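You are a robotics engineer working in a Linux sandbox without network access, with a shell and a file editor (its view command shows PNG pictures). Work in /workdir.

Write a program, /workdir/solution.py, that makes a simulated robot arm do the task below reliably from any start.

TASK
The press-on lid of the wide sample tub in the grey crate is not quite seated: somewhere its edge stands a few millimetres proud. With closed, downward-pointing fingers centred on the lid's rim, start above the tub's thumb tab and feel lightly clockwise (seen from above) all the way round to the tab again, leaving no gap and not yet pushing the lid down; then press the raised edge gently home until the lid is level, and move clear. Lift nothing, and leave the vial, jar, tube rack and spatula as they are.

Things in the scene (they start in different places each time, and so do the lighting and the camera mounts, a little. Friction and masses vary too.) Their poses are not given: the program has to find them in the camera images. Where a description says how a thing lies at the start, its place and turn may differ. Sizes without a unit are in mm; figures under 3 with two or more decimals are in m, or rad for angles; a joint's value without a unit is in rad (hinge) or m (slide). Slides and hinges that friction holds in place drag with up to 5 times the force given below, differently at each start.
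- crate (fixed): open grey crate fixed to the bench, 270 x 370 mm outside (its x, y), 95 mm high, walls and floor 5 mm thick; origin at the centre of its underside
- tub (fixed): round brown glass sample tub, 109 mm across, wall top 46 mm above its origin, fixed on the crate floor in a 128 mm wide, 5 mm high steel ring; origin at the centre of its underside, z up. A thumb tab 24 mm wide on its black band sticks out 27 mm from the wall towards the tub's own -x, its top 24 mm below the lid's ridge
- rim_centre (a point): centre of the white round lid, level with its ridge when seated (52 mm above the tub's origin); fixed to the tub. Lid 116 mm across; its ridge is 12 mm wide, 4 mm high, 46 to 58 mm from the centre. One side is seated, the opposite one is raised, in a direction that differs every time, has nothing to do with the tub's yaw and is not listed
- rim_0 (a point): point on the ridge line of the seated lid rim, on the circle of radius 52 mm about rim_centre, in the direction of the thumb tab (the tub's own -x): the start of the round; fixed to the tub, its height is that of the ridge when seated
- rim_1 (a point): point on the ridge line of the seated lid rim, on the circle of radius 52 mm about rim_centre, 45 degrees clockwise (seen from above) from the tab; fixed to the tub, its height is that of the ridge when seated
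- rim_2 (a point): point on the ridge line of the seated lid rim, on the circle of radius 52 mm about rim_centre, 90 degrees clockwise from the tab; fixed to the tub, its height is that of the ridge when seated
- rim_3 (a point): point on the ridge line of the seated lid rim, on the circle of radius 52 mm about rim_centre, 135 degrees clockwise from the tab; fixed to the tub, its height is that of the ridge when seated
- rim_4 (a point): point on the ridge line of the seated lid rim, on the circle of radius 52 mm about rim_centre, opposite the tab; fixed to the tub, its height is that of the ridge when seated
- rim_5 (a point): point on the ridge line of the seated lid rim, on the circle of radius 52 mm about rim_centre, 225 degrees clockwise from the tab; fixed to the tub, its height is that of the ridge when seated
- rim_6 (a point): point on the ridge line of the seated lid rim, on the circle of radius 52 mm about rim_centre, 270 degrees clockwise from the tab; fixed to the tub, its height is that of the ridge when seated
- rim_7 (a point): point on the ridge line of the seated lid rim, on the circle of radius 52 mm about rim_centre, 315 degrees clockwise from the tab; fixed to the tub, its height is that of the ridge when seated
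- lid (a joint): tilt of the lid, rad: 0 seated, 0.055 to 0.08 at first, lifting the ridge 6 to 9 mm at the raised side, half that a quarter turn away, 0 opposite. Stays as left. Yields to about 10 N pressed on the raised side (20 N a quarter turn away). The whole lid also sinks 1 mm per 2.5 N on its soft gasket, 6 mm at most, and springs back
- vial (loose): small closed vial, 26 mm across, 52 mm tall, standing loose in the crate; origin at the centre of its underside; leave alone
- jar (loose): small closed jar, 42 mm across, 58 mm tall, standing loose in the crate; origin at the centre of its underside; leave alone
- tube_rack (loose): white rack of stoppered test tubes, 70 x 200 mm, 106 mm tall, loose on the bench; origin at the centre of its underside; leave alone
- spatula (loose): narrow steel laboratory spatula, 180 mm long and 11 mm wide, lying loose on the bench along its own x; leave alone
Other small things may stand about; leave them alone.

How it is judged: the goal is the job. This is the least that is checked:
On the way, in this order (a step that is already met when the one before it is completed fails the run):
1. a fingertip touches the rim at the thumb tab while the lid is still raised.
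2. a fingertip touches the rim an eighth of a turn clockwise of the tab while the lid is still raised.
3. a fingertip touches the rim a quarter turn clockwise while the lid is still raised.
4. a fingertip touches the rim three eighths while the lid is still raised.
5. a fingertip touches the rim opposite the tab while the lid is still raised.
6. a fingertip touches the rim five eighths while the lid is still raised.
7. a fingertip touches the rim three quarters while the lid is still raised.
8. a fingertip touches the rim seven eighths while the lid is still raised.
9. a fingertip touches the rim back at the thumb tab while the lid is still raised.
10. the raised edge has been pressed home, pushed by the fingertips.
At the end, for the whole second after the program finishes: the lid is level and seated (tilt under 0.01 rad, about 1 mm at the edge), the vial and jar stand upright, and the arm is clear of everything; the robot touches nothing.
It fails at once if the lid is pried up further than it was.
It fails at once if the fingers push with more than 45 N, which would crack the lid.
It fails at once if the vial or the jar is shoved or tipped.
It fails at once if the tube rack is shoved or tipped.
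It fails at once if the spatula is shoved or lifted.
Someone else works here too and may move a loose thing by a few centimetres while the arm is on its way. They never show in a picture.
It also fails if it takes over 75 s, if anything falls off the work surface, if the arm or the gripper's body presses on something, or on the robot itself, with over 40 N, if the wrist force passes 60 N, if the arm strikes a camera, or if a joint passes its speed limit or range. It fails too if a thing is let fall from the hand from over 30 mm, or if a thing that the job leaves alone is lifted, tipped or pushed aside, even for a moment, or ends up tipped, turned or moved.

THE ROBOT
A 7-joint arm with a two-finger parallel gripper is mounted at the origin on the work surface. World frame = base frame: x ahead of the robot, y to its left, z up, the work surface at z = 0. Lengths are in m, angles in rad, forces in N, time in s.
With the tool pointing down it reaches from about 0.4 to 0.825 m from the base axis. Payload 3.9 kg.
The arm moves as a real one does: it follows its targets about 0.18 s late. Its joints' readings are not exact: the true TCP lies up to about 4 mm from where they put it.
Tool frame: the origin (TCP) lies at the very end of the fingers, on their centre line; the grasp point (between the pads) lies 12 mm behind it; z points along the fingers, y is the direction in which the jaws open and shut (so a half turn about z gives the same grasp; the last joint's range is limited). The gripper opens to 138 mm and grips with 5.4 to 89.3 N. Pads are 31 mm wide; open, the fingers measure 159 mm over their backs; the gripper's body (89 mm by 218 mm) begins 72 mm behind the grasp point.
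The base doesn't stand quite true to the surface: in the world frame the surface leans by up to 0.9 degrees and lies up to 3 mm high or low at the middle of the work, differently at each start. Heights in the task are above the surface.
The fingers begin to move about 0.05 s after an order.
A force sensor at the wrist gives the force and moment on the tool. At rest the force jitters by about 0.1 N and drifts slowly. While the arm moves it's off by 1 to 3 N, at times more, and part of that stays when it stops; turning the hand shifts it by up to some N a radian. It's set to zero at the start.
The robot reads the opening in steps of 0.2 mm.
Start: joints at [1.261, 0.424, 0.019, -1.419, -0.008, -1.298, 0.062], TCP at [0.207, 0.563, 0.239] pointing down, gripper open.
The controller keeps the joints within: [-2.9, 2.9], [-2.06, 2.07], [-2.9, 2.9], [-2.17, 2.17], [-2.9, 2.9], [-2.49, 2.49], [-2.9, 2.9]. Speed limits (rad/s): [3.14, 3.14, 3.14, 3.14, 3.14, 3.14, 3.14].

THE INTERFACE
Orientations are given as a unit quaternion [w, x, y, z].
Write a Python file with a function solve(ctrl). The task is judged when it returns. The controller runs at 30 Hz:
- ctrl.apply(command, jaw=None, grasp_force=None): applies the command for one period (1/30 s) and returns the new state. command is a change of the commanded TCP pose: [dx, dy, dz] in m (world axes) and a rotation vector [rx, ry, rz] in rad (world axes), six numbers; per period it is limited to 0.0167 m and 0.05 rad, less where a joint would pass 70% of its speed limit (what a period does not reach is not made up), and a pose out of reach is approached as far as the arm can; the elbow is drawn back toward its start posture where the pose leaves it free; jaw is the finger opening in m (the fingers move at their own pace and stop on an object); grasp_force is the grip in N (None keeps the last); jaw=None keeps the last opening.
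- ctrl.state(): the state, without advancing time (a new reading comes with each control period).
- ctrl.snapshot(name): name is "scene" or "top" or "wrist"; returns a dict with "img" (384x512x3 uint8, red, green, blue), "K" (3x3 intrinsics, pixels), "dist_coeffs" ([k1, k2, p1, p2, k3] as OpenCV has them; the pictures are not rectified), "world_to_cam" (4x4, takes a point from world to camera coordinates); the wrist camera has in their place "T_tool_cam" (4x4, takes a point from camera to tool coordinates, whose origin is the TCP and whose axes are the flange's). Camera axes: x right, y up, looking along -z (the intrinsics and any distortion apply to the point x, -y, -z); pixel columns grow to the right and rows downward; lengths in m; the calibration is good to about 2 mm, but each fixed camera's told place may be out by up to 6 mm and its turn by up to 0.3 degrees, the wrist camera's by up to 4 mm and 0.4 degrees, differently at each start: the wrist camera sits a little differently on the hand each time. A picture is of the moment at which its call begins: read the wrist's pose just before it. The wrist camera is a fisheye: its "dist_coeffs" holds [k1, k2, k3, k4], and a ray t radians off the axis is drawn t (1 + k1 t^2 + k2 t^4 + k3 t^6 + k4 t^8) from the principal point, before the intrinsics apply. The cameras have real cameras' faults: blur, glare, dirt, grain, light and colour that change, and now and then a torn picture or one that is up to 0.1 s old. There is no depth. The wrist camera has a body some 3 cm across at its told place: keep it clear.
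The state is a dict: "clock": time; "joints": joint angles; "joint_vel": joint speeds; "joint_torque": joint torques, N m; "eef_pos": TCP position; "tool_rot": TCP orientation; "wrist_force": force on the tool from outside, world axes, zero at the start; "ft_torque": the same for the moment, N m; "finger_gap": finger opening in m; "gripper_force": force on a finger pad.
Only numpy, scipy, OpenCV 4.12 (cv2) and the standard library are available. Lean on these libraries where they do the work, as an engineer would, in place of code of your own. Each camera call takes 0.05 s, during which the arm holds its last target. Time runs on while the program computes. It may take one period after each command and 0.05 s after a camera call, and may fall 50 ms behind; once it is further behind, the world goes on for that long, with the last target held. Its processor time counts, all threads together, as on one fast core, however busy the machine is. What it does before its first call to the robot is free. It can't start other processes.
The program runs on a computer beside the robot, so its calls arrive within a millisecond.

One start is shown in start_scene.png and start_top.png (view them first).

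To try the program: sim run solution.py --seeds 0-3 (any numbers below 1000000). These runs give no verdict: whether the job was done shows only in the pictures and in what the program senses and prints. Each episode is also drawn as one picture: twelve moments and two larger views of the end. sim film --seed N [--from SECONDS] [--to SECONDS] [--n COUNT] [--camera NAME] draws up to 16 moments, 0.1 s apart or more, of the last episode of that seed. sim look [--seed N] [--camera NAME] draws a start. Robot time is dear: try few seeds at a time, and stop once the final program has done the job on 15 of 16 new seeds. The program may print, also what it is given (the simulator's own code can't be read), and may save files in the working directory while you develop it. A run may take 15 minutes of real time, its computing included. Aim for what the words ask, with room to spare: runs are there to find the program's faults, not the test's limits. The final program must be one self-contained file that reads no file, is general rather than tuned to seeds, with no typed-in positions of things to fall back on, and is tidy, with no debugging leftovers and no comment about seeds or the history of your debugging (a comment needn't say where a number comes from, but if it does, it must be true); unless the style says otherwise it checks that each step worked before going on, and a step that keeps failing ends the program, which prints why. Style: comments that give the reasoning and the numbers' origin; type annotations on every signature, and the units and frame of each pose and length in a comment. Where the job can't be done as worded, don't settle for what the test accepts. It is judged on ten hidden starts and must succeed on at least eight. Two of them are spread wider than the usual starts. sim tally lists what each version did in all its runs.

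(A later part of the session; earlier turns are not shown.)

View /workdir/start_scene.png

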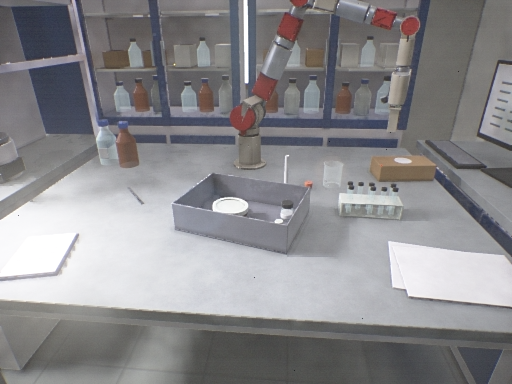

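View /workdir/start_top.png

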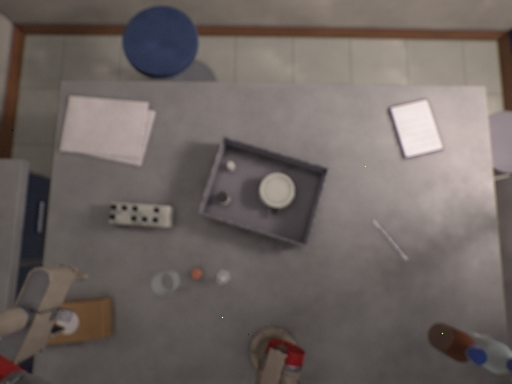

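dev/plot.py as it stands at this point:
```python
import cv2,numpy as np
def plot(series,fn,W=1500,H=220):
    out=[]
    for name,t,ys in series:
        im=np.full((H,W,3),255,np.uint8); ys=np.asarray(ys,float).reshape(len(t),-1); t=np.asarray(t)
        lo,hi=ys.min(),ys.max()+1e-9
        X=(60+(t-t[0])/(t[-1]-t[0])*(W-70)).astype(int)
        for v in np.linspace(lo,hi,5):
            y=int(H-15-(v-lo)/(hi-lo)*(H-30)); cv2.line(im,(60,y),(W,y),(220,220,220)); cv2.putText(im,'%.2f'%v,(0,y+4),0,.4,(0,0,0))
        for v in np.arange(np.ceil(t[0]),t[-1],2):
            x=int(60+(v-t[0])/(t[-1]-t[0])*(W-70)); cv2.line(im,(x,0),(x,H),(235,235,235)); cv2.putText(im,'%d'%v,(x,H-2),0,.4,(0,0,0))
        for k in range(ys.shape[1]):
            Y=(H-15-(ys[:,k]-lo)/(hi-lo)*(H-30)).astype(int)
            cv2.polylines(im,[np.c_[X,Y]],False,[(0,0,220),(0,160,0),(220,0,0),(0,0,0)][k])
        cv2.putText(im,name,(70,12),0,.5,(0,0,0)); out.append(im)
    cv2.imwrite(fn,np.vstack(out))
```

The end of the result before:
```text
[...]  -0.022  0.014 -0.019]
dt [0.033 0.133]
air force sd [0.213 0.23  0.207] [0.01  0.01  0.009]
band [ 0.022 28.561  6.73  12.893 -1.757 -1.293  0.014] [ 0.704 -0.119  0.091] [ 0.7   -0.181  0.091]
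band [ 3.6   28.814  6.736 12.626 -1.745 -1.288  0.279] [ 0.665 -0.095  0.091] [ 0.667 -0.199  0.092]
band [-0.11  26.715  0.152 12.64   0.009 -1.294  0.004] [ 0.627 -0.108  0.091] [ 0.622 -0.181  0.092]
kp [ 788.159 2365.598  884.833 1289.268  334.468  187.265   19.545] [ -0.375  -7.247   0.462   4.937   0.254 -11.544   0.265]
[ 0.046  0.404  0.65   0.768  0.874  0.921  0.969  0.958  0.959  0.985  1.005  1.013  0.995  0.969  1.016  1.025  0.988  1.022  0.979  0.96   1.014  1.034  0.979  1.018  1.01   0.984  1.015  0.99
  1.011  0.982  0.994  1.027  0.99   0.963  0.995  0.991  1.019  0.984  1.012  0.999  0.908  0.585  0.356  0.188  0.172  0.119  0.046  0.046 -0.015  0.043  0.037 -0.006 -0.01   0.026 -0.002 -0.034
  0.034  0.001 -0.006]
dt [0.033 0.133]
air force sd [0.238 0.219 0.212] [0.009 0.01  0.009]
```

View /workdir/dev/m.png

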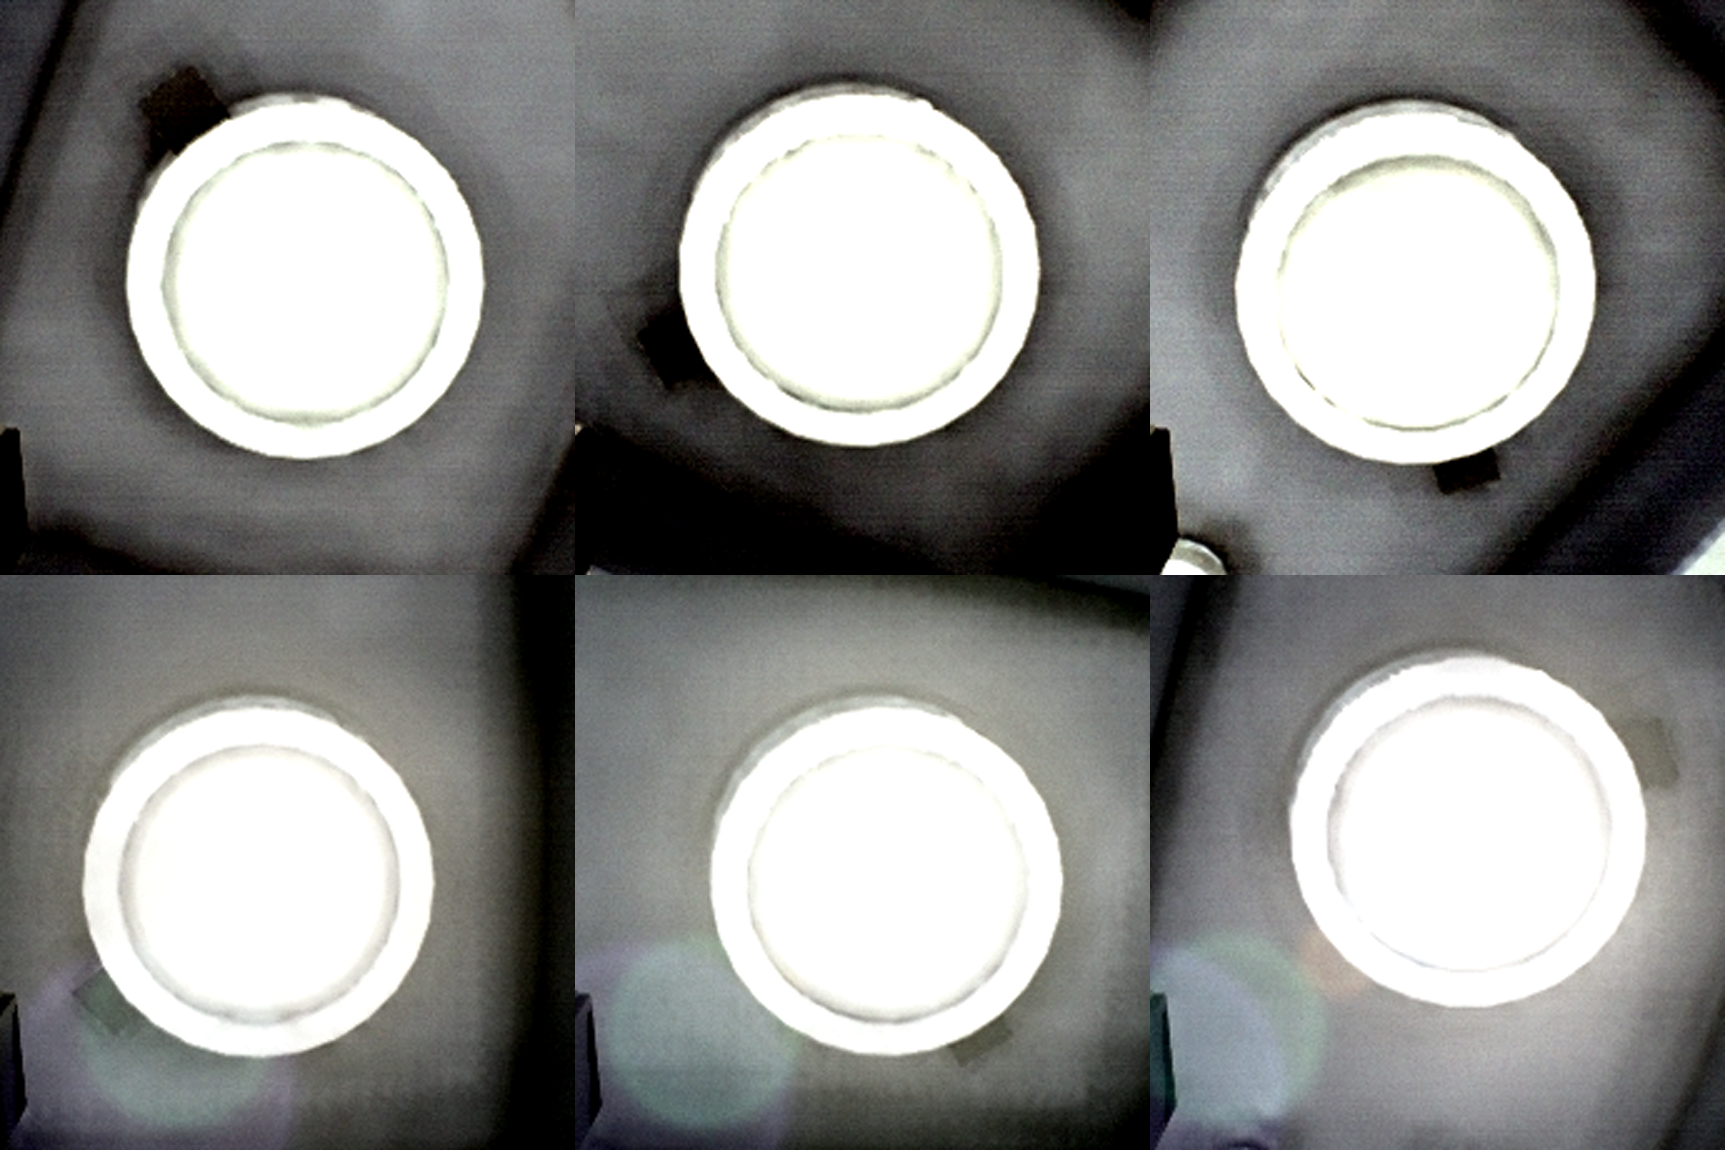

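```bash
cd /workdir; cat > solution.py <<'E'
"""Feel round the rim of the sample tub's lid, then press its raised edge home.

1. The top camera finds the lid roughly; the wrist camera, from several hand
   yaws, finds its centre and the thumb tab.
2. The closed fingertips slide clockwise round the ridge with a light force.
   The heights they feel tell which side is raised.
3. That side is pressed until it stops yielding, and is then felt once more.

Units are m, rad, N and s. Positions are in the world (base) frame as the
joint readings give it, unless a comment says otherwise. A bearing is an angle
about the lid's centre, anticlockwise from world +x seen from above.
"""
from collections import deque
from dataclasses import dataclass
from typing import Any

import cv2
import numpy as np
from scipy.ndimage import gaussian_filter1d
from scipy.optimize import least_squares
from scipy.spatial.transform import Rotation

DT = 1 / 30  # s, control period
UP = np.array([0.0, 0.0, 1.0])

# The tub, from the task's description (m).
LID_RADIUS = 0.058
RIDGE_RADIUS = 0.052
MEAN_LIFT = 0.0037  # the lid's middle is lifted half as much as the edge's 6 to 9 mm
LID_HEIGHT = 0.005 + 0.052 + MEAN_LIFT  # above the bench: crate floor, tub, lift
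TAB_DEPTH = 0.024 + MEAN_LIFT  # the tab's top, below the middle of the raised lid
TAB_TIP = 0.0545 + 0.027  # from the tub's axis
TAB_HALF_WIDTH = 0.012
GASKET_STIFFNESS = 2500.0  # N/m
GASKET_TRAVEL = 0.006

# The arm: joint axes and the offset (m) before each joint, in the frame of the
# link before it; the last offset leads to the TCP. Fitted to logged joint and
# TCP readings, and used only for the Jacobian.
JOINT_AXES = np.array([[0, 0, 1], [0, 1, 0], [0, 0, 1], [0, -1, 0],
                       [0, 0, 1], [0, -1, 0], [0, 0, 1]], float)
LINK_OFFSETS = np.array([[0, 0, 0.2338], [0, 0.0656, 0], [0, 0, 0.5019], [0, -0.057, 0],
                         [0, 0, 0.4062], [0, -0.0414, 0], [0, 0, 0], [0, 0, 0.3428]])
LIFTING_JOINTS = [1, 3]  # shoulder and elbow, the two that set the TCP's height

VIEW_HEIGHT = 0.13  # m, TCP while looking: 35 mm over the crate's walls
VIEW_TURNS = (1.4, 0.0, -1.4)  # rad, hand yaws from the radial direction
SPARE_VIEW_TURNS = (-0.7, 0.7)  # rad, used when the first views leave doubt

FEEL_FORCE = 3.5  # N, a third of what moves the lid, yet 1.4 mm into the gasket
TOUCH_FORCE = 1.2  # N, five times the sensor's noise in slow motion
FEEL_LIMIT = 8.0  # N, give up the stroke before the lid yields at about 10 N
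FEEL_RATE = 0.28  # rad/s round the lid, 15 mm/s on the ridge
OVERLAP = 0.12  # rad past the tab, so that an error in its bearing leaves no gap
PRESS_LIMIT = 36.0  # N, well short of the 45 N that crack the lid
BUMP_FORCE = 15.0  # N, in a free move only a collision reads this much
LAST_START = 64.0  # s, no touch begins later: it must end, clear, within 75 s


class StepFailed(Exception):
    """A step could not be done; the message says why."""


def heading(angle: float | np.ndarray) -> np.ndarray:
    """Horizontal unit vectors (..., 3) at angles (rad) from world +x."""
    return np.stack([np.cos(angle), np.sin(angle), np.zeros_like(angle)], axis=-1)


def pointing_down(yaw: float) -> Rotation:
    """Tool-to-world rotation with the fingers down and tool x at yaw (rad)."""
    return Rotation.from_euler("xz", [np.pi, yaw])


def jacobian(joints: np.ndarray) -> np.ndarray:
    """6x7 TCP Jacobian (m/rad, then rad/rad; world axes) at joints (rad)."""
    turns = Rotation.from_rotvec(JOINT_AXES * joints[:, None]).as_matrix()
    frame, origin, axes, origins = np.eye(3), np.zeros(3), [], []
    for axis, offset, turn in zip(JOINT_AXES, LINK_OFFSETS, turns):
        origin = origin + frame @ offset
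        axes.append(frame @ axis)
        origins.append(origin)
        frame = frame @ turn
    tcp = origin + frame @ LINK_OFFSETS[-1]
    return np.hstack([np.cross(axes, tcp - np.array(origins)), axes]).T


# ------------------------------------------------------------------- motion

class Arm:
    """Absolute TCP targets on top of the controller's incremental commands."""

    def __init__(self, ctrl: Any) -> None:
        self.ctrl = ctrl
        self.state = ctrl.state()
        self.jaw: float | None = None  # m, the finger opening ordered
        self.force_zero = np.zeros(3)  # N, world axes
        self.anchor()

    @property
    def pos(self) -> np.ndarray:
        """Measured TCP position (m, world)."""
        return np.array(self.state["eef_pos"])

    @property
    def rot(self) -> Rotation:
        """Measured tool-to-world rotation."""
        return Rotation.from_quat(np.roll(self.state["tool_rot"], -1))

    @property
    def force(self) -> np.ndarray:
        """Force on the tool (N, world axes) since the last tare."""
        return self.state["wrist_force"] - self.force_zero

    def anchor(self) -> None:
        """Take the measured pose as the controller's target, which it doesn't tell."""
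        self.target_pos, self.target_rot = self.pos, self.rot

    def step(self, pos: np.ndarray, rot: Rotation) -> None:
        """Command a nearby TCP pose (m, world) for one period."""
        change = np.r_[pos - self.target_pos, (rot * self.target_rot.inv()).as_rotvec()]
        self.state = self.ctrl.apply(change, jaw=self.jaw)
        self.target_pos, self.target_rot = pos.copy(), rot

    def hold(self, duration: float) -> np.ndarray:
        """Keep still for duration (s); return the median raw force (N, world axes)."""
        forces = []
        for _ in range(round(duration / DT)):
            self.step(self.target_pos, self.target_rot)
            forces.append(self.state["wrist_force"])
        return np.median(forces, axis=0)

    def move(self, pos: np.ndarray, rot: Rotation | None = None, guarded: bool = True) -> None:
        """Go smoothly in a straight line to a TCP pose (m, world)."""
        start_pos, start_rot = self.target_pos, self.target_rot
        turn = np.zeros(3) if rot is None else (rot * start_rot.inv()).as_rotvec()
        distance = np.linalg.norm(pos - start_pos)
        # A cosine ramp that peaks at no more than 0.4 m/s, 1.3 rad/s and
        # 0.6 m/s^2: inside the controller's limits, so no command is clipped.
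        duration = np.pi * max(distance / 0.8, np.linalg.norm(turn) / 2.6,
                               np.sqrt(distance / 1.2), 0.1)
        for phase in np.linspace(0, np.pi, int(duration / DT) + 2)[1:]:
            share = (1 - np.cos(phase)) / 2
            self.step(start_pos + share * (pos - start_pos),
                      Rotation.from_rotvec(share * turn) * start_rot)
            if guarded and np.linalg.norm(self.force) > BUMP_FORCE:
                raise StepFailed("the hand met something on a free move")

    def rise(self, height: float) -> None:
        """Go straight up to a TCP height (m, world), off whatever is touched."""
        self.move(np.r_[self.target_pos[:2], max(height, self.target_pos[2])], guarded=False)


class ContactServo:
    """Makes the TCP follow a path to within about 1 mm while it touches the lid.

    In contact the joint servos stop integrating and act as springs, so joint
    friction becomes backlash: a reversing shoulder or elbow stands still while
    its target runs on by some 10 mrad. That is up to 6 mm of height, enough to
    leave the lid or push it home. So the target of a joint that must reverse
    is stepped across its dead band, and an integrator removes what remains.
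    """

    GAIN = 2.5  # 1/s, about the most that the arm's 0.18 s lag allows without ringing
    REVERSAL = 0.0003  # rad, a smaller wish to reverse a joint is taken for noise

    def __init__(self, arm: Arm) -> None:
        """Take over from a straight descent that has just met the lid."""
        self.arm = arm
        self.rot = arm.rot
        self.target_rot = arm.target_rot
        self.trim = np.r_[arm.target_pos - arm.pos, np.zeros(3)]  # m and rad, world axes
        self.trim[2] += 5 * DT * DESCENT_SPEED  # the descent's lag is not an error
        self.sense = np.array([1.0, -1.0])  # how shoulder and elbow turn in a descent
        # The arm's lag as logged: two periods' delay, then a quarter of the gap per period.
        self.delayed = deque([arm.pos] * 2)
        self.expected = arm.pos

    def dead_bands(self) -> np.ndarray:
        """Shoulder and elbow dead bands (rad), 10% short so as not to overshoot.

        Each is the logged torque swing on reversal (N m; the shoulder's grows
        with the reach) over the logged servo stiffness (N m/rad).
        """
        reach = np.hypot(*self.arm.pos[:2])
        return 0.9 * np.array([(8.8 + 28 * reach) / 2370, 12.5 / 1320])

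    def step(self, goal: np.ndarray) -> None:
        """Drive the TCP toward goal (m, world) for one period."""
        arm = self.arm
        jac = jacobian(np.asarray(arm.state["joints"]))
        to_joints = np.linalg.pinv(jac)
        twist = (self.rot * arm.rot.inv()).as_rotvec()

        wish = (to_joints @ np.r_[goal - arm.pos, twist])[LIFTING_JOINTS]
        reverse = wish * self.sense < -self.REVERSAL
        self.sense[reverse] *= -1
        self.trim += jac[:, LIFTING_JOINTS] @ (reverse * self.sense * self.dead_bands())

        # Errors too small to reverse a joint are not integrated, or the target
        # would creep into the dead band and the next step across it overshoot.
        error = to_joints @ np.r_[self.expected - arm.pos, twist]
        error -= np.clip(error, -self.REVERSAL, self.REVERSAL)
        self.trim += self.GAIN * DT * jac @ error

        arm.step(goal + self.trim[:3], Rotation.from_rotvec(self.trim[3:]) * self.target_rot)
        self.delayed.append(goal.copy())
        self.expected = self.expected + (self.delayed.popleft() - self.expected) / 4


DESCENT_SPEED = 0.008  # m/s; with the arm's lag a touch overshoots by about 2 N


# ------------------------------------------------------------------- vision

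@dataclass
class View:
    """A picture with its camera's model and pose."""

    image: np.ndarray  # float RGB
    intrinsics: np.ndarray  # 3x3, pixels
    distortion: np.ndarray
    world_to_cam: np.ndarray  # 4x4, m; camera x right, y up, looking along -z
    tool_rot: Rotation | None  # tool to world; None for a fixed camera

    @property
    def origin(self) -> np.ndarray:
        """The camera's position (m, world)."""
        return np.linalg.inv(self.world_to_cam)[:3, 3]

    def sample(self, points: np.ndarray) -> np.ndarray:
        """Colours (rows, columns, 3) seen at points (rows, columns, 3; m, world)."""
        rays = (points @ self.world_to_cam[:3, :3].T + self.world_to_cam[:3, 3]) * [1, -1, -1]
        project = cv2.projectPoints if self.tool_rot is None else cv2.fisheye.projectPoints
        pixels, _ = project(rays.reshape(-1, 1, 3), np.zeros(3), np.zeros(3),
                            self.intrinsics, self.distortion)
        pixels = pixels.reshape(*points.shape[:2], 2).astype(np.float32)
        return cv2.remap(self.image, pixels, None, cv2.INTER_LINEAR,
                         borderMode=cv2.BORDER_REPLICATE)


def take_view(arm: Arm, camera: str) -> View:
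    """The median of three pictures, which drops a torn one and calms the grain."""
    shots = [arm.ctrl.snapshot(camera) for _ in range(3)]
    arm.state = arm.ctrl.state()
    image = np.median([shot["img"] for shot in shots], axis=0).astype(np.float32)
    shot = shots[0]
    model = np.array(shot["K"], float), np.array(shot["dist_coeffs"], float)
    if camera != "wrist":
        return View(image, *model, np.array(shot["world_to_cam"]), None)
    tool_to_world = np.eye(4)
    tool_to_world[:3, :3], tool_to_world[:3, 3] = arm.rot.as_matrix(), arm.pos
    return View(image, *model, np.linalg.inv(tool_to_world @ shot["T_tool_cam"]), arm.rot)


def disc_scores(view: View, middle: np.ndarray, half_size: float,
                cell: float) -> tuple[np.ndarray, np.ndarray]:
    """Rate a level square grid about middle (m, world) as places for the lid.

    Returns the grid (m, world) and, in grey levels, how much brighter it is
    inside the lid's outline than outside in the worst three of eight sectors:
    a corner of paper or a disc of another size does badly in some of them.
    """
    ticks = np.arange(-half_size, half_size, cell)
    grid = middle + np.stack(np.meshgrid(ticks, ticks, [0.0]), axis=-1)[:, :, 0]
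    grey = view.sample(grid).mean(axis=2)
    span = round(0.08 / cell)
    y, x = np.mgrid[-span:span + 1, -span:span + 1] * cell
    beyond_edge = np.hypot(x, y) - LID_RADIUS
    sector = np.floor(np.arctan2(y, x) * 4 / np.pi) % 8
    contrasts = []
    for index in range(8):
        inside = (sector == index) & (abs(beyond_edge + 0.009) < 0.007)
        outside = (sector == index) & (abs(beyond_edge - 0.009) < 0.007)
        contrasts.append(cv2.filter2D(grey, -1, inside / inside.sum() - outside / outside.sum()))
    return grid, np.sort(contrasts, axis=0)[:3].mean(axis=0)


def lid_candidates(view: View) -> list[np.ndarray]:
    """The two likeliest lid centres (m, world) in reach in a top view, best first."""
    grid, scores = disc_scores(view, np.array([0.4, 0.0, LID_HEIGHT]), 0.6, 0.005)
    reach = np.hypot(grid[..., 0], grid[..., 1])
    scores[(reach < 0.4) | (reach > 0.825)] = -np.inf
    candidates = []
    for _ in range(2):
        candidates.append(grid.reshape(-1, 3)[scores.argmax()])
        scores[np.linalg.norm(grid - candidates[-1], axis=-1) < LID_RADIUS] = -np.inf
    return candidates


def fit_lid(view: View, guess: np.ndarray) -> np.ndarray | None:
    """The lid's centre (m, world) in a wrist view, or None if none is near guess."""
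    grid, scores = disc_scores(view, guess, 0.11, 0.002)
    scores[np.linalg.norm(grid - guess, axis=-1) > 0.035] = -np.inf
    rough = grid.reshape(-1, 3)[scores.argmax()]

    spokes = heading(np.linspace(0, 2 * np.pi, 120, endpoint=False))
    radii = LID_RADIUS + np.arange(-0.008, 0.008, 0.0002)
    grey = view.sample(rough + spokes[:, None] * radii[:, None]).mean(axis=2)
    slope = gaussian_filter1d(grey, 3, axis=1, order=1)
    edge = (rough + spokes * radii[slope.argmin(axis=1), None])[:, :2]
    fit = least_squares(lambda c: np.linalg.norm(edge - c[:2], axis=1) - c[2],
                        np.r_[rough[:2], LID_RADIUS], loss="cauchy", f_scale=0.0005)
    scale = LID_RADIUS / fit.x[2]
    if np.mean(abs(fit.fun) < 0.001) < 0.6 or abs(scale - 1) > 0.08:
        return None
    # The outline was drawn on a guessed plane; its known size gives the true depth.
    return view.origin + scale * (np.r_[fit.x[:2], rough[2]] - view.origin)


def tab_scores(view: View, centre: np.ndarray) -> np.ndarray:
    """How much each whole degree of bearing about centre (m, world) looks like the tab.

    Glare can turn the black tab as light as the floor, but its outline stays
    sharp. So the score is the colour step, of either sign, that its two sides
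    and its tip have in common, in units of this view's typical step.
    """
    bearings = np.radians(np.arange(360))
    frames = np.stack([heading(bearings), heading(bearings + np.pi / 2)], axis=1)
    # Edges and their outward normals in the tab's frame (m; outward, sideways).
    # Nearer the axis than 68 mm the lid can hide the sides.
    along, across = np.linspace(0.068, TAB_TIP - 0.002, 12), np.linspace(-0.009, 0.009, 12)
    edges = [(np.c_[along, np.full(12, TAB_HALF_WIDTH)], [0, 1]),
             (np.c_[along, np.full(12, -TAB_HALF_WIDTH)], [0, -1]),
             (np.c_[np.full(12, TAB_TIP), across], [1, 0])]
    steps = np.zeros((3, 360, 3))  # edge, bearing, colour
    for step, (points, normal) in zip(steps, edges):
        for gap in (-0.0025, -0.0015, 0.0015, 0.0025):
            places = centre - TAB_DEPTH * UP + (points + gap * np.array(normal)) @ frames
            step += np.sign(gap) * view.sample(places).mean(axis=1)
    common = steps.sum(axis=0)
    common /= np.linalg.norm(common, axis=1, keepdims=True) + 1e-9
    weakest_two = np.sort((steps * common).sum(axis=2), axis=0)[:2].mean(axis=0)
    return np.maximum(weakest_two, 0) / (np.median(np.linalg.norm(steps, axis=2)) + 1e-9)


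def merge_views(sightings: list[tuple[View, np.ndarray]]) -> tuple[np.ndarray, float] | None:
    """The lid's centre (m, world) and the tab's bearing (rad), or None if in doubt.

    Each sighting is a wrist view and the centre found in it. The camera's
    mounting error turns with the hand while the lid stays, so views at
    different yaws separate the two.
    """
    if len(sightings) < 3:
        return None
    design = np.vstack([np.c_[np.eye(3), view.tool_rot.as_matrix()[:, :2]]
                        for view, _ in sightings])
    seen = np.concatenate([centre for _, centre in sightings])
    solution = np.linalg.lstsq(design, seen, rcond=None)[0]
    misfit = abs(design @ solution - seen).reshape(-1, 3)[:, :2].max()

    # The square root keeps one strong false edge from outvoting the other views.
    votes = np.mean([np.sqrt(tab_scores(*sighting)) for sighting in sightings], axis=0) ** 2
    votes = gaussian_filter1d(votes, 1, mode="wrap")
    best = int(votes.argmax())
    lead = votes[best] / (np.roll(votes, -best)[25:-25].max() + 1e-9)
    print(f"{len(sightings)} views agree on the centre to {misfit * 1e3:.1f} mm; "
          f"the tab, at {best} deg, scores {lead:.1f} times the next best")
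    return (solution[:3], np.radians(best)) if misfit < 0.0025 and lead > 1.8 else None


def survey(arm: Arm, guess: np.ndarray) -> tuple[np.ndarray, float] | None:
    """Look at a supposed lid centre (m, world) from above; returns as merge_views."""
    radial = np.arctan2(guess[1], guess[0])
    # Where the lid's axis should lie in the tool frame (m): nearly under the
    # camera, so that the lid hides the bright steel ring but little of the tab.
    aim = np.array([0.055, -0.015, 0.0])
    sightings = []
    for index, turn in enumerate(VIEW_TURNS + SPARE_VIEW_TURNS):
        rot = pointing_down(radial + turn)
        over = guess - rot.apply(aim)
        if index == 0:
            arm.move(np.r_[over[:2], arm.target_pos[2]], rot)
        arm.move(np.r_[over[:2], VIEW_HEIGHT], rot)
        arm.hold(0.45)  # the arm's lag, and a picture may be 0.1 s old
        view = take_view(arm, "wrist")
        if index == 0:
            arm.anchor()  # the arm was still settling when its pose was first read
        centre = fit_lid(view, guess)
        if centre is not None:
            sightings.append((view, centre))
            guess = centre
            found = merge_views(sightings)
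            if found is not None:
                return found
        elif index == 1 and not sightings:
            break
    return None


def locate_tub(arm: Arm) -> tuple[np.ndarray, float]:
    """The middle of the lid's ridge (m, world) and the tab's bearing (rad)."""
    travel_height = arm.pos[2]  # m; the start is well over everything on the way
    for guess in lid_candidates(take_view(arm, "top")):
        found = survey(arm, guess)
        if found is not None:
            return found
        arm.rise(travel_height)
    raise StepFailed("the cameras found no lid with a clear thumb tab")


# -------------------------------------------------------------------- touch

def unloaded_height(arm: Arm) -> float:
    """Height (m, world) that the touched spot would have without the gasket's sag."""
    return arm.pos[2] + min(arm.force[2] / GASKET_STIFFNESS, GASKET_TRAVEL)


def touch_down(arm: Arm, spot: np.ndarray, clearance: float) -> ContactServo:
    """Land on the ridge at spot (m, world), whose height is good to within clearance (m)."""
    if arm.state["clock"] > LAST_START:
        raise StepFailed("too little time is left for another touch")
    arm.move(spot + clearance * UP)
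    arm.hold(0.25)
    arm.force_zero = arm.hold(0.25)  # moving and turning the hand shift the sensor
    if arm.state["finger_gap"] > 0.003:
        raise StepFailed("the fingers did not close")
    recent = deque([0.0] * 2, maxlen=2)
    while min(recent) < TOUCH_FORCE:
        if arm.pos[2] < spot[2] - clearance:
            raise StepFailed("the fingers felt no lid where it was seen")
        arm.step(arm.target_pos - DESCENT_SPEED * DT * UP, arm.target_rot)
        recent.append(arm.force[2])
    return ContactServo(arm)


def rest_lightly(servo: ContactServo, duration: float) -> float:
    """Stay in place with the feeling force for duration (s); return the height (m, world)."""
    arm = servo.arm
    place, height = arm.pos[:2], unloaded_height(arm)
    for _ in range(round(duration / DT)):
        servo.step(np.r_[place, height - FEEL_FORCE / GASKET_STIFFNESS])
        height += 0.2 * (unloaded_height(arm) - height)
    return height


def plane_terms(bearing: float | np.ndarray) -> np.ndarray:
    """Terms (..., 3) of a tilted circle's height at bearings (rad): 1, cosine, sine."""
    return np.stack([np.ones_like(bearing), np.cos(bearing), np.sin(bearing)], axis=-1)


class RimFilter:
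    """Kalman filter for the ridge's height (m, world) against bearing (rad).

    The ridge is a tilted circle. Its mean height may wander, because the flat
    fingertips bear on it now with one edge and now with another.
    """

    def __init__(self, bearing: float, height: float) -> None:
        self.terms = np.array([height, 0.0, 0.0])
        self.covariance = np.diag([0.006, 0.003, 0.003]) ** 2  # the tilt is up to 4.5 mm
        self.update(bearing, height)

    def update(self, bearing: float, height: float) -> None:
        """Take in one period's reading, good to about 0.3 mm."""
        row = plane_terms(bearing)
        self.covariance[0, 0] += 0.00004 ** 2
        spread = self.covariance @ row
        gain = spread / (row @ spread + 0.0003 ** 2)
        self.terms += gain * (height - row @ self.terms)
        self.covariance -= np.outer(gain, spread)

    def height(self, bearing: float) -> float:
        """The height expected at a bearing."""
        return float(plane_terms(bearing) @ self.terms)


def slide(servo: ContactServo, centre: np.ndarray, start: float, end: float) -> np.ndarray:
    """Slide clockwise on the ridge about centre (m, world) between two bearings (rad).

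    Stops early if the touch is lost or grows heavy. Returns a row per period:
    bearing (rad), unloaded height (m, world), force (N), distance from the axis (m).
    """
    arm = servo.arm
    height = rest_lightly(servo, 0.6)
    rim = RimFilter(start, height)
    landing_error = arm.pos - centre - RIDGE_RADIUS * heading(start)
    recent = deque([FEEL_FORCE] * 3, maxlen=3)
    rows, led, reached, rate = [], start, start, 0.0
    while reached > end and 0.7 < np.median(recent) < FEEL_LIMIT and led > end - 0.4:
        rate = min(FEEL_RATE, rate + FEEL_RATE * DT)  # up to speed in a second
        led -= rate * DT
        landing_error *= 0.97
        goal = centre + RIDGE_RADIUS * heading(led) + landing_error
        goal[2] = rim.height(led) - FEEL_FORCE / GASKET_STIFFNESS
        servo.step(goal)

        offset = complex(*(arm.pos - centre)[:2])
        reached = led + np.angle(offset * np.exp(-1j * led))
        rim.update(reached, unloaded_height(arm))
        recent.append(arm.force[2])
        rows.append((reached, unloaded_height(arm), arm.force[2], abs(offset)))
    return np.array(rows)


def feel_round(arm: Arm, centre: np.ndarray, tab: float) -> np.ndarray:
    """Feel once round from the tab's bearing (rad) about centre (m, world).

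    Returns the ridge's height as coefficients (m, world) of plane_terms.
    """
    end = tab - 2 * np.pi - OVERLAP
    start, strokes = tab, []
    for _ in range(3):
        # 16 mm covers the lid's tilt (4.5 mm) and the camera's error in depth twice over.
        servo = touch_down(arm, centre + RIDGE_RADIUS * heading(start), 0.016)
        strokes.append(slide(servo, centre, start, end))
        arm.rise(centre[2] + 0.016)
        reached = strokes[-1][-1, 0]
        if reached <= end:
            break
        print(f"the light touch broke off {np.degrees(tab - reached):.0f} deg from the tab")
        start = min(tab, reached + 0.25)  # go over the last 13 mm again, to leave no gap
    else:
        raise StepFailed("the fingers could not keep a light touch on the rim")
    bearings, heights, forces, radii = np.vstack(strokes).T
    print(f"felt round with {forces.min():.1f} to {forces.max():.1f} N, within "
          f"{abs(radii - RIDGE_RADIUS).max() * 1e3:.1f} mm of the ridge line as seen")
    return np.linalg.lstsq(plane_terms(bearings), heights, rcond=None)[0]


def press(servo: ContactServo, spot: np.ndarray, seated_below: float) -> bool:
    """Press slowly at spot (m, world) until the lid stops yielding; say whether it did.

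    While the lid yields the force stays level and the unloaded height falls;
    once it is home the height stays and the force climbs. Only a stop under
    seated_below (m, world) counts, as a stiff lid also holds before it gives.
    """
    arm = servo.arm
    goal, recent, trail = arm.pos, deque(maxlen=5), []
    while goal[2] > spot[2] - 0.022:  # the highest lift and the gasket's travel make 15 mm
        goal[:2] += 0.05 * (spot[:2] - goal[:2])
        goal[2] -= 0.004 * DT
        servo.step(goal)
        recent.append((unloaded_height(arm), arm.force[2]))
        height, force = np.mean(recent, axis=0)
        trail.append((height, force))
        # The force when the lid last stood 0.5 mm higher, half the final tolerance.
        yielding = next((f for h, f in reversed(trail) if h > height + 0.0005), np.inf)
        if height < seated_below and force > yielding + 5.0:
            print(f"the lid yielded at {yielding:.1f} N and stood firm at {force:.1f} N")
            return True
        if arm.force[2] > PRESS_LIMIT:
            break
    print(f"pressed with {arm.force[2]:.1f} N and felt no clear stop")
    return False


def seat_lid(arm: Arm, centre: np.ndarray, ridge: np.ndarray) -> None:
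    """Press home the high side of ridge (see feel_round) about centre (m, world)."""
    swing, raised = np.hypot(*ridge[1:]), np.arctan2(ridge[2], ridge[1])
    print(f"the edge stands {2e3 * swing:.1f} mm proud at {np.degrees(raised) % 360:.0f} deg")
    if swing < 0.001:
        raise StepFailed("no side of the lid felt raised")
    spot = centre + RIDGE_RADIUS * heading(raised)
    spot[2], low_side = ridge[0] + swing, ridge[0] - swing
    # The bench may lean 0.9 degrees, 1.6 mm across the ridge; 0.9 mm more is for noise.
    seated_below = low_side + 0.0025
    for _ in range(2):
        stopped = press(touch_down(arm, spot, 0.008), spot, seated_below)
        arm.rise(spot[2] + 0.008)
        height = rest_lightly(touch_down(arm, np.r_[spot[:2], low_side], 0.011), 0.7)
        arm.rise(spot[2] + 0.008)
        print(f"that edge came down {(spot[2] - height) * 1e3:.1f} mm, to "
              f"{(height - low_side) * 1e3:+.1f} mm against the opposite one")
        if stopped and height < seated_below:
            return
    raise StepFailed("the lid did not go home under a safe force")


def solve(ctrl: Any) -> None:
    """Do the job, and end with the hand clear whether or not it went well."""
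    arm = Arm(ctrl)
    try:
        centre, tab = locate_tub(arm)
        arm.jaw = 0.0
        # Close and line up above the crate's walls before going down between them.
        arm.move(np.r_[(centre + RIDGE_RADIUS * heading(tab))[:2], VIEW_HEIGHT])
        seat_lid(arm, centre, feel_round(arm, centre, tab))
        print("the lid is seated")
    except StepFailed as failure:
        print(f"stopped: {failure}")
    arm.rise(VIEW_HEIGHT + 0.04)
    arm.hold(0.3)
E
cat > dev/wrap.py <<'E'

_solve=solve
def solve(ctrl):
    import pickle,sys
    D={'log':[],'shots':[]}
    class W:
        def state(s): return ctrl.state()
        def snapshot(s,n):
            st=ctrl.state(); r=ctrl.snapshot(n); D['shots'].append((n,st,r)); return r
        def apply(s,c,jaw=None,grasp_force=None):
            st=ctrl.apply(c,jaw=jaw,grasp_force=grasp_force)
            f=sys._getframe(2); ex=None
            if f.f_code.co_name=='step':
                o=f.f_locals['self']; ex=(f.f_locals['goal'].copy(),o.sense.copy(),o.expected.copy(),o.trim.copy()); f=f.f_back
            D['log'].append((f.f_code.co_name,np.array(c),st,ex)); return st
    try: _solve(W())
    finally:
        import glob
        n=len(glob.glob('/workdir/dev/r_*.pkl')); fn='/workdir/dev/r_%02d_%d.pkl'%(n,int(abs(D['log'][-1][2]['eef_pos'][0])*1e3)); print(fn)
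        pickle.dump(D,open(fn,'wb'))
E
cat > dev/mini.py <<'E'
# offline model of the sticky arm + lid, for tuning the contact code
import sys,numpy as np
sys.path[:0]=['/workdir','/workdir/dev']
import solution as S
from scipy.spatial.transform import Rotation as Rot
def kin(q):
    T=Rot.from_rotvec(S.JOINT_AXES*q[:,None]).as_matrix(); R=np.eye(3);p=np.zeros(3)
    for j in range(7): p=p+R@S.LINK_OFFSETS[j]; R=R@T[j]
    return p+R@S.LINK_OFFSETS[7],Rot.from_matrix(R@np.diag([-1,-1,1]))
class Sim:
    def __init__(s,seed,bs=1.):
        r=s.r=np.random.default_rng(seed); s.c=np.array([r.uniform(.52,.7),r.uniform(-.15,.15),.057]); s.dirn=r.uniform(0,6.28); s.tilt=s.t0=r.uniform(.055,.08); s.fy=10*r.uniform(1,2.5); s.mu=r.uniform(.3,.9)
        s.qc=np.array([0,.6,0,-1.4,0,-1.1,1.4]); s.p=s.c+[0,0,.06]; s.R=S.pointing_down(-1.4)
        for i in range(20): s.ik()
        s.q=s.qc.copy(); s.qf=s.qc.copy(); s.buf=[s.qc.copy()]*2; s.I=np.zeros(7); s.t=0; s.F=np.zeros(3); s.bs=bs; s.pp=s.p.copy(); s.fr=np.zeros(2); s.log=[]; s.mov=np.zeros(7,bool)
    def ik(s):
        p,R=kin(s.qc); s.qc=s.qc+np.linalg.pinv(S.jacobian(s.qc))@np.r_[s.p-p,(s.R*R.inv()).as_rotvec()]
    def state(s):
        p,R=kin(s.q); return dict(clock=s.t,joints=s.q+s.r.normal(0,1.5e-5,7),eef_pos=p+s.r.normal(0,1.5e-5,3),tool_rot=np.roll(R.as_quat(),1),wrist_force=s.F+s.r.normal(0,.25,3),finger_gap=0.)
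    def apply(s,c,jaw=None):
        s.p=s.p+c[:3]; s.R=Rot.from_rotvec(c[3:])*s.R; s.ik(); s.ik(); s.buf.append(s.qc.copy()); tg=s.buf.pop(0)
        kp=np.array([2400,2370,1300,1320,200,200,30.]); J=S.jacobian(s.q)[:3]; p0,_=kin(s.q); q0=s.q.copy()
        fr=np.array([4.2,8.8+28*np.hypot(*p0[:2]),6.7,12.5,1.75,1.3,.27])/2*s.bs
        for k in range(10):
            s.qf+=(tg-s.qf)*(1-.75**.1); p=p0+J@(s.q-q0); u=S.heading(s.dirn); d=(p-s.c)@u+.052
            lev=d+.0155*abs(np.cos(s.dirn+1.4))*.6
            pen=s.c[2]+s.tilt*lev-p[2]; fz=max(0,2500*pen)+max(0,pen-.006)*2e4
            if fz*lev>s.fy*.104 and s.tilt>0: s.tilt=max(0,s.tilt-(fz-s.fy*.104/lev)/2.5e4/lev)
            s.fr-=(p-s.pp)[:2]*3000; s.pp=p; n=np.linalg.norm(s.fr)
            if n>s.mu*fz: s.fr*=s.mu*fz/n
            s.F=np.r_[s.fr,fz]; e=s.qf-s.q
            if fz<.2: s.I+=4*kp*e/300
            tau=kp*e+s.I+J.T@s.F; s.mov=abs(tau)>fr*np.where(s.mov,1,1.1)
            s.q=s.q+s.mov*(tau-np.sign(tau)*fr)/kp*.2
        s.t+=1/30; s.log.append((s.t,fz,s.tilt,np.hypot(*(p-s.c)[:2]),p[2])); return s.state()
if __name__=='__main__':
    from plot import plot; P=[]
    for seed in range(int(sys.argv[1])):
        m=Sim(seed,[1,.92,1.1][seed%3]); a=S.Arm(m); c=m.c+[0,0,.004]
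        try:
            r=S.feel_round(a,c,np.pi+m.r.uniform(-1.5,1.5)); t1=m.tilt; S.seat_lid(a,c,r)
        except S.StepFailed as e: print('FAIL',e)
        L=np.array(m.log); print('==',seed,m.bs,'t',round(m.t,1),'tilt',round(m.t0,3),round(t1,3),m.tilt,'dir',round(np.degrees(m.dirn)),'fy',round(m.fy,1),'Fmax',L[:,1].max().round(1))
        P.append(('F',L[:,0],np.minimum(L[:,1],10)))
    plot(P[:6],'/workdir/dev/pl.png')
E
python3 dev/mini.py 6
```

```bash
cd /workdir; python3 - <<'E'
import pickle,glob,numpy as np,cv2,time
import solution as S
from scipy.spatial.transform import Rotation as Rot
np.set_printoptions(precision=4,suppress=True)
for f in sorted(glob.glob('dev/p1_*.pkl')):
    D=pickle.load(open(f,'rb')); s=D['top']
    t=time.process_time(); c=S.lid_candidates(S.View(s['img'].astype(np.float32),s['K'],s['dist_coeffs'],s['world_to_cam'],None)); print(c,time.process_time()-t)
    sg=[]
    for st,s in D['views'][::2]:
        R=Rot.from_quat(np.roll(st['tool_rot'],-1)); T=np.eye(4);T[:3,:3]=R.as_matrix();T[:3,3]=st['eef_pos']
        v=S.View(s['img'].astype(np.float32),s['K'],s['dist_coeffs'],np.linalg.inv(T@s['T_tool_cam']),R)
        t=time.process_time();x=S.fit_lid(v,c[0]); sc=S.tab_scores(v,x); print(x,sc.argmax(),sc.max(),np.roll(sc,-sc.argmax())[25:-25].max(),time.process_time()-t); sg.append((v,x))
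    print(S.merge_views(sg))
s=pickle.load(open('dev/p0.pkl','rb'))['top']
for k in range(2,26):
    v=S.View(cv2.imread(f'dev/top_{k}.png')[...,::-1].astype(np.float32),s['K'],s['dist_coeffs'],s['world_to_cam'],None)
    c=S.lid_candidates(v); g,sc=S.disc_scores(v,np.array([0.4, 0.0, S.LID_HEIGHT]), 0.6, 0.005)
    print(k,c[0][:2],[round(float(sc[np.linalg.norm(g-x,axis=-1)<1e-4][0])) for x in c])
E
```

```text
felt round with 2.1 to 5.1 N, within 1.5 mm of the ridge line as seen
the edge stands 5.8 mm proud at 15 deg
the lid yielded at 21.7 N and stood firm at 26.9 N
that edge came down 5.9 mm, to -0.1 mm against the opposite one
== 0 1 t 39.1 tilt 0.055 0.055 0 dir 15 fy 22.2 Fmax 30.1
felt round with 2.2 to 4.7 N, within 1.5 mm of the ridge line as seen
the edge stands 8.3 mm proud at 52 deg
the lid yielded at 13.9 N and stood firm at 19.4 N
that edge came down 8.7 mm, to -0.4 mm against the opposite one
== 1 0.92 t 38.9 tilt 0.079 0.079 0 dir 52 fy 14.7 Fmax 22.5
felt round with 1.9 to 5.2 N, within 1.4 mm of the ridge line as seen
the edge stands 6.0 mm proud at 293 deg
the lid yielded at 17.4 N and stood firm at 22.5 N
that edge came down 6.5 mm, to -0.5 mm against the opposite one
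== 2 1.1 t 39.0 tilt 0.057 0.057 0 dir 293 fy 19.0 Fmax 25.6
felt round with 2.1 to 4.7 N, within 1.3 mm of the ridge line as seen
the edge stands 7.3 mm proud at 288 deg
the lid yielded at 10.6 N and stood firm at 16.2 N
that edge came down 7.8 mm, to -0.6 mm against the opposite one
== 3 1 t 39.3 tilt 0.07 0.07 0 dir 288 fy 11.4 Fmax 19.5
felt round with 2.3 to 4.5 N, within 1.5 mm of the ridge line as seen
the edge stands 6.0 mm proud at 351 deg
the lid yielded at 18.6 N and stood firm at 24.2 N
that edge came down 6.0 mm, to -0.1 mm against the opposite one
== 4 0.92 t 39.1 tilt 0.057 0.057 0 dir 351 fy 19.1 Fmax 26.8
felt round with 1.5 to 5.6 N, within 1.5 mm of the ridge line as seen
the edge stands 6.5 mm proud at 186 deg
the lid yielded at 11.1 N and stood firm at 16.4 N
that edge came down 6.6 mm, to -0.1 mm against the opposite one
== 5 1.1 t 38.5 tilt 0.062 0.062 0 dir 185 fy 10.8 Fmax 19.4
```

```text
[array([ 0.595 , -0.085 ,  0.0607]), array([0.1   , 0.595 , 0.0607])] 0.07078574999999998
[ 0.6041 -0.0929  0.0566] 108 9.600441378221461 2.85369774740209 0.02308192000000009
[ 0.5976 -0.0912  0.0547] 107 12.220375676861261 1.9979103885314828 0.02219064000000004
[ 0.599  -0.0849  0.0548] 108 13.393692252070217 1.8642129777482546 0.021874340000000103
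3 views agree on the centre to 0.3 mm; the tab, at 108 deg, scores 7.2 times the next best
(array([ 0.6021, -0.0885,  0.0554]), np.float64(1.8849555921538759))
[array([ 0.655 , -0.145 ,  0.0607]), array([0.11  , 0.595 , 0.0607])] 0.06419251999999998
[ 0.652  -0.1547  0.0593] 198 5.837857672603361 3.4071445931851247 0.021480049999999862
[ 0.6488 -0.1567  0.06  ] 179 4.489302307062241 1.3353785568887377 0.021520959999999922
[ 0.6458 -0.1533  0.0576] 148 4.394014614442595 4.089085580955311 0.021641380000000154
3 views agree on the centre to 0.2 mm; the tab, at 198 deg, scores 2.4 times the next best
(array([ 0.6491, -0.1535,  0.0589]), np.float64(3.4557519189487724))
2 [0.6 0. ] [80, 13]
3 [ 0.575 -0.035] [85, 5]
4 [ 0.565 -0.14 ] [94, 9]
5 [ 0.55  -0.005] [86, 6]
6 [0.56  0.015] [86, 8]
7 [ 0.625 -0.065] [71, 6]
8 [0.55 0.04] [66, 5]
9 [ 0.65 -0.15] [74, 13]
10 [ 0.675 -0.1  ] [86, 8]
11 [ 0.6   -0.105] [49, 13]
12 [0.545 0.01 ] [103, 21]
13 [0.575 0.05 ] [58, 6]
14 [ 0.565 -0.02 ] [79, 7]
15 [ 0.49  -0.055] [90, 11]
16 [ 0.555 -0.135] [86, 9]
17 [ 0.59  -0.215] [75, 9]
18 [0.565 0.06 ] [73, 7]
19 [0.615 0.05 ] [75, 5]
20 [ 0.6   -0.025] [69, 17]
21 [ 0.625 -0.005] [54, 6]
22 [ 0.475 -0.06 ] [82, 12]
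23 [0.63 0.06] [56, 8]
24 [ 0.64 -0.14] [66, 8]
25 [ 0.565 -0.095] [62, 6]
```

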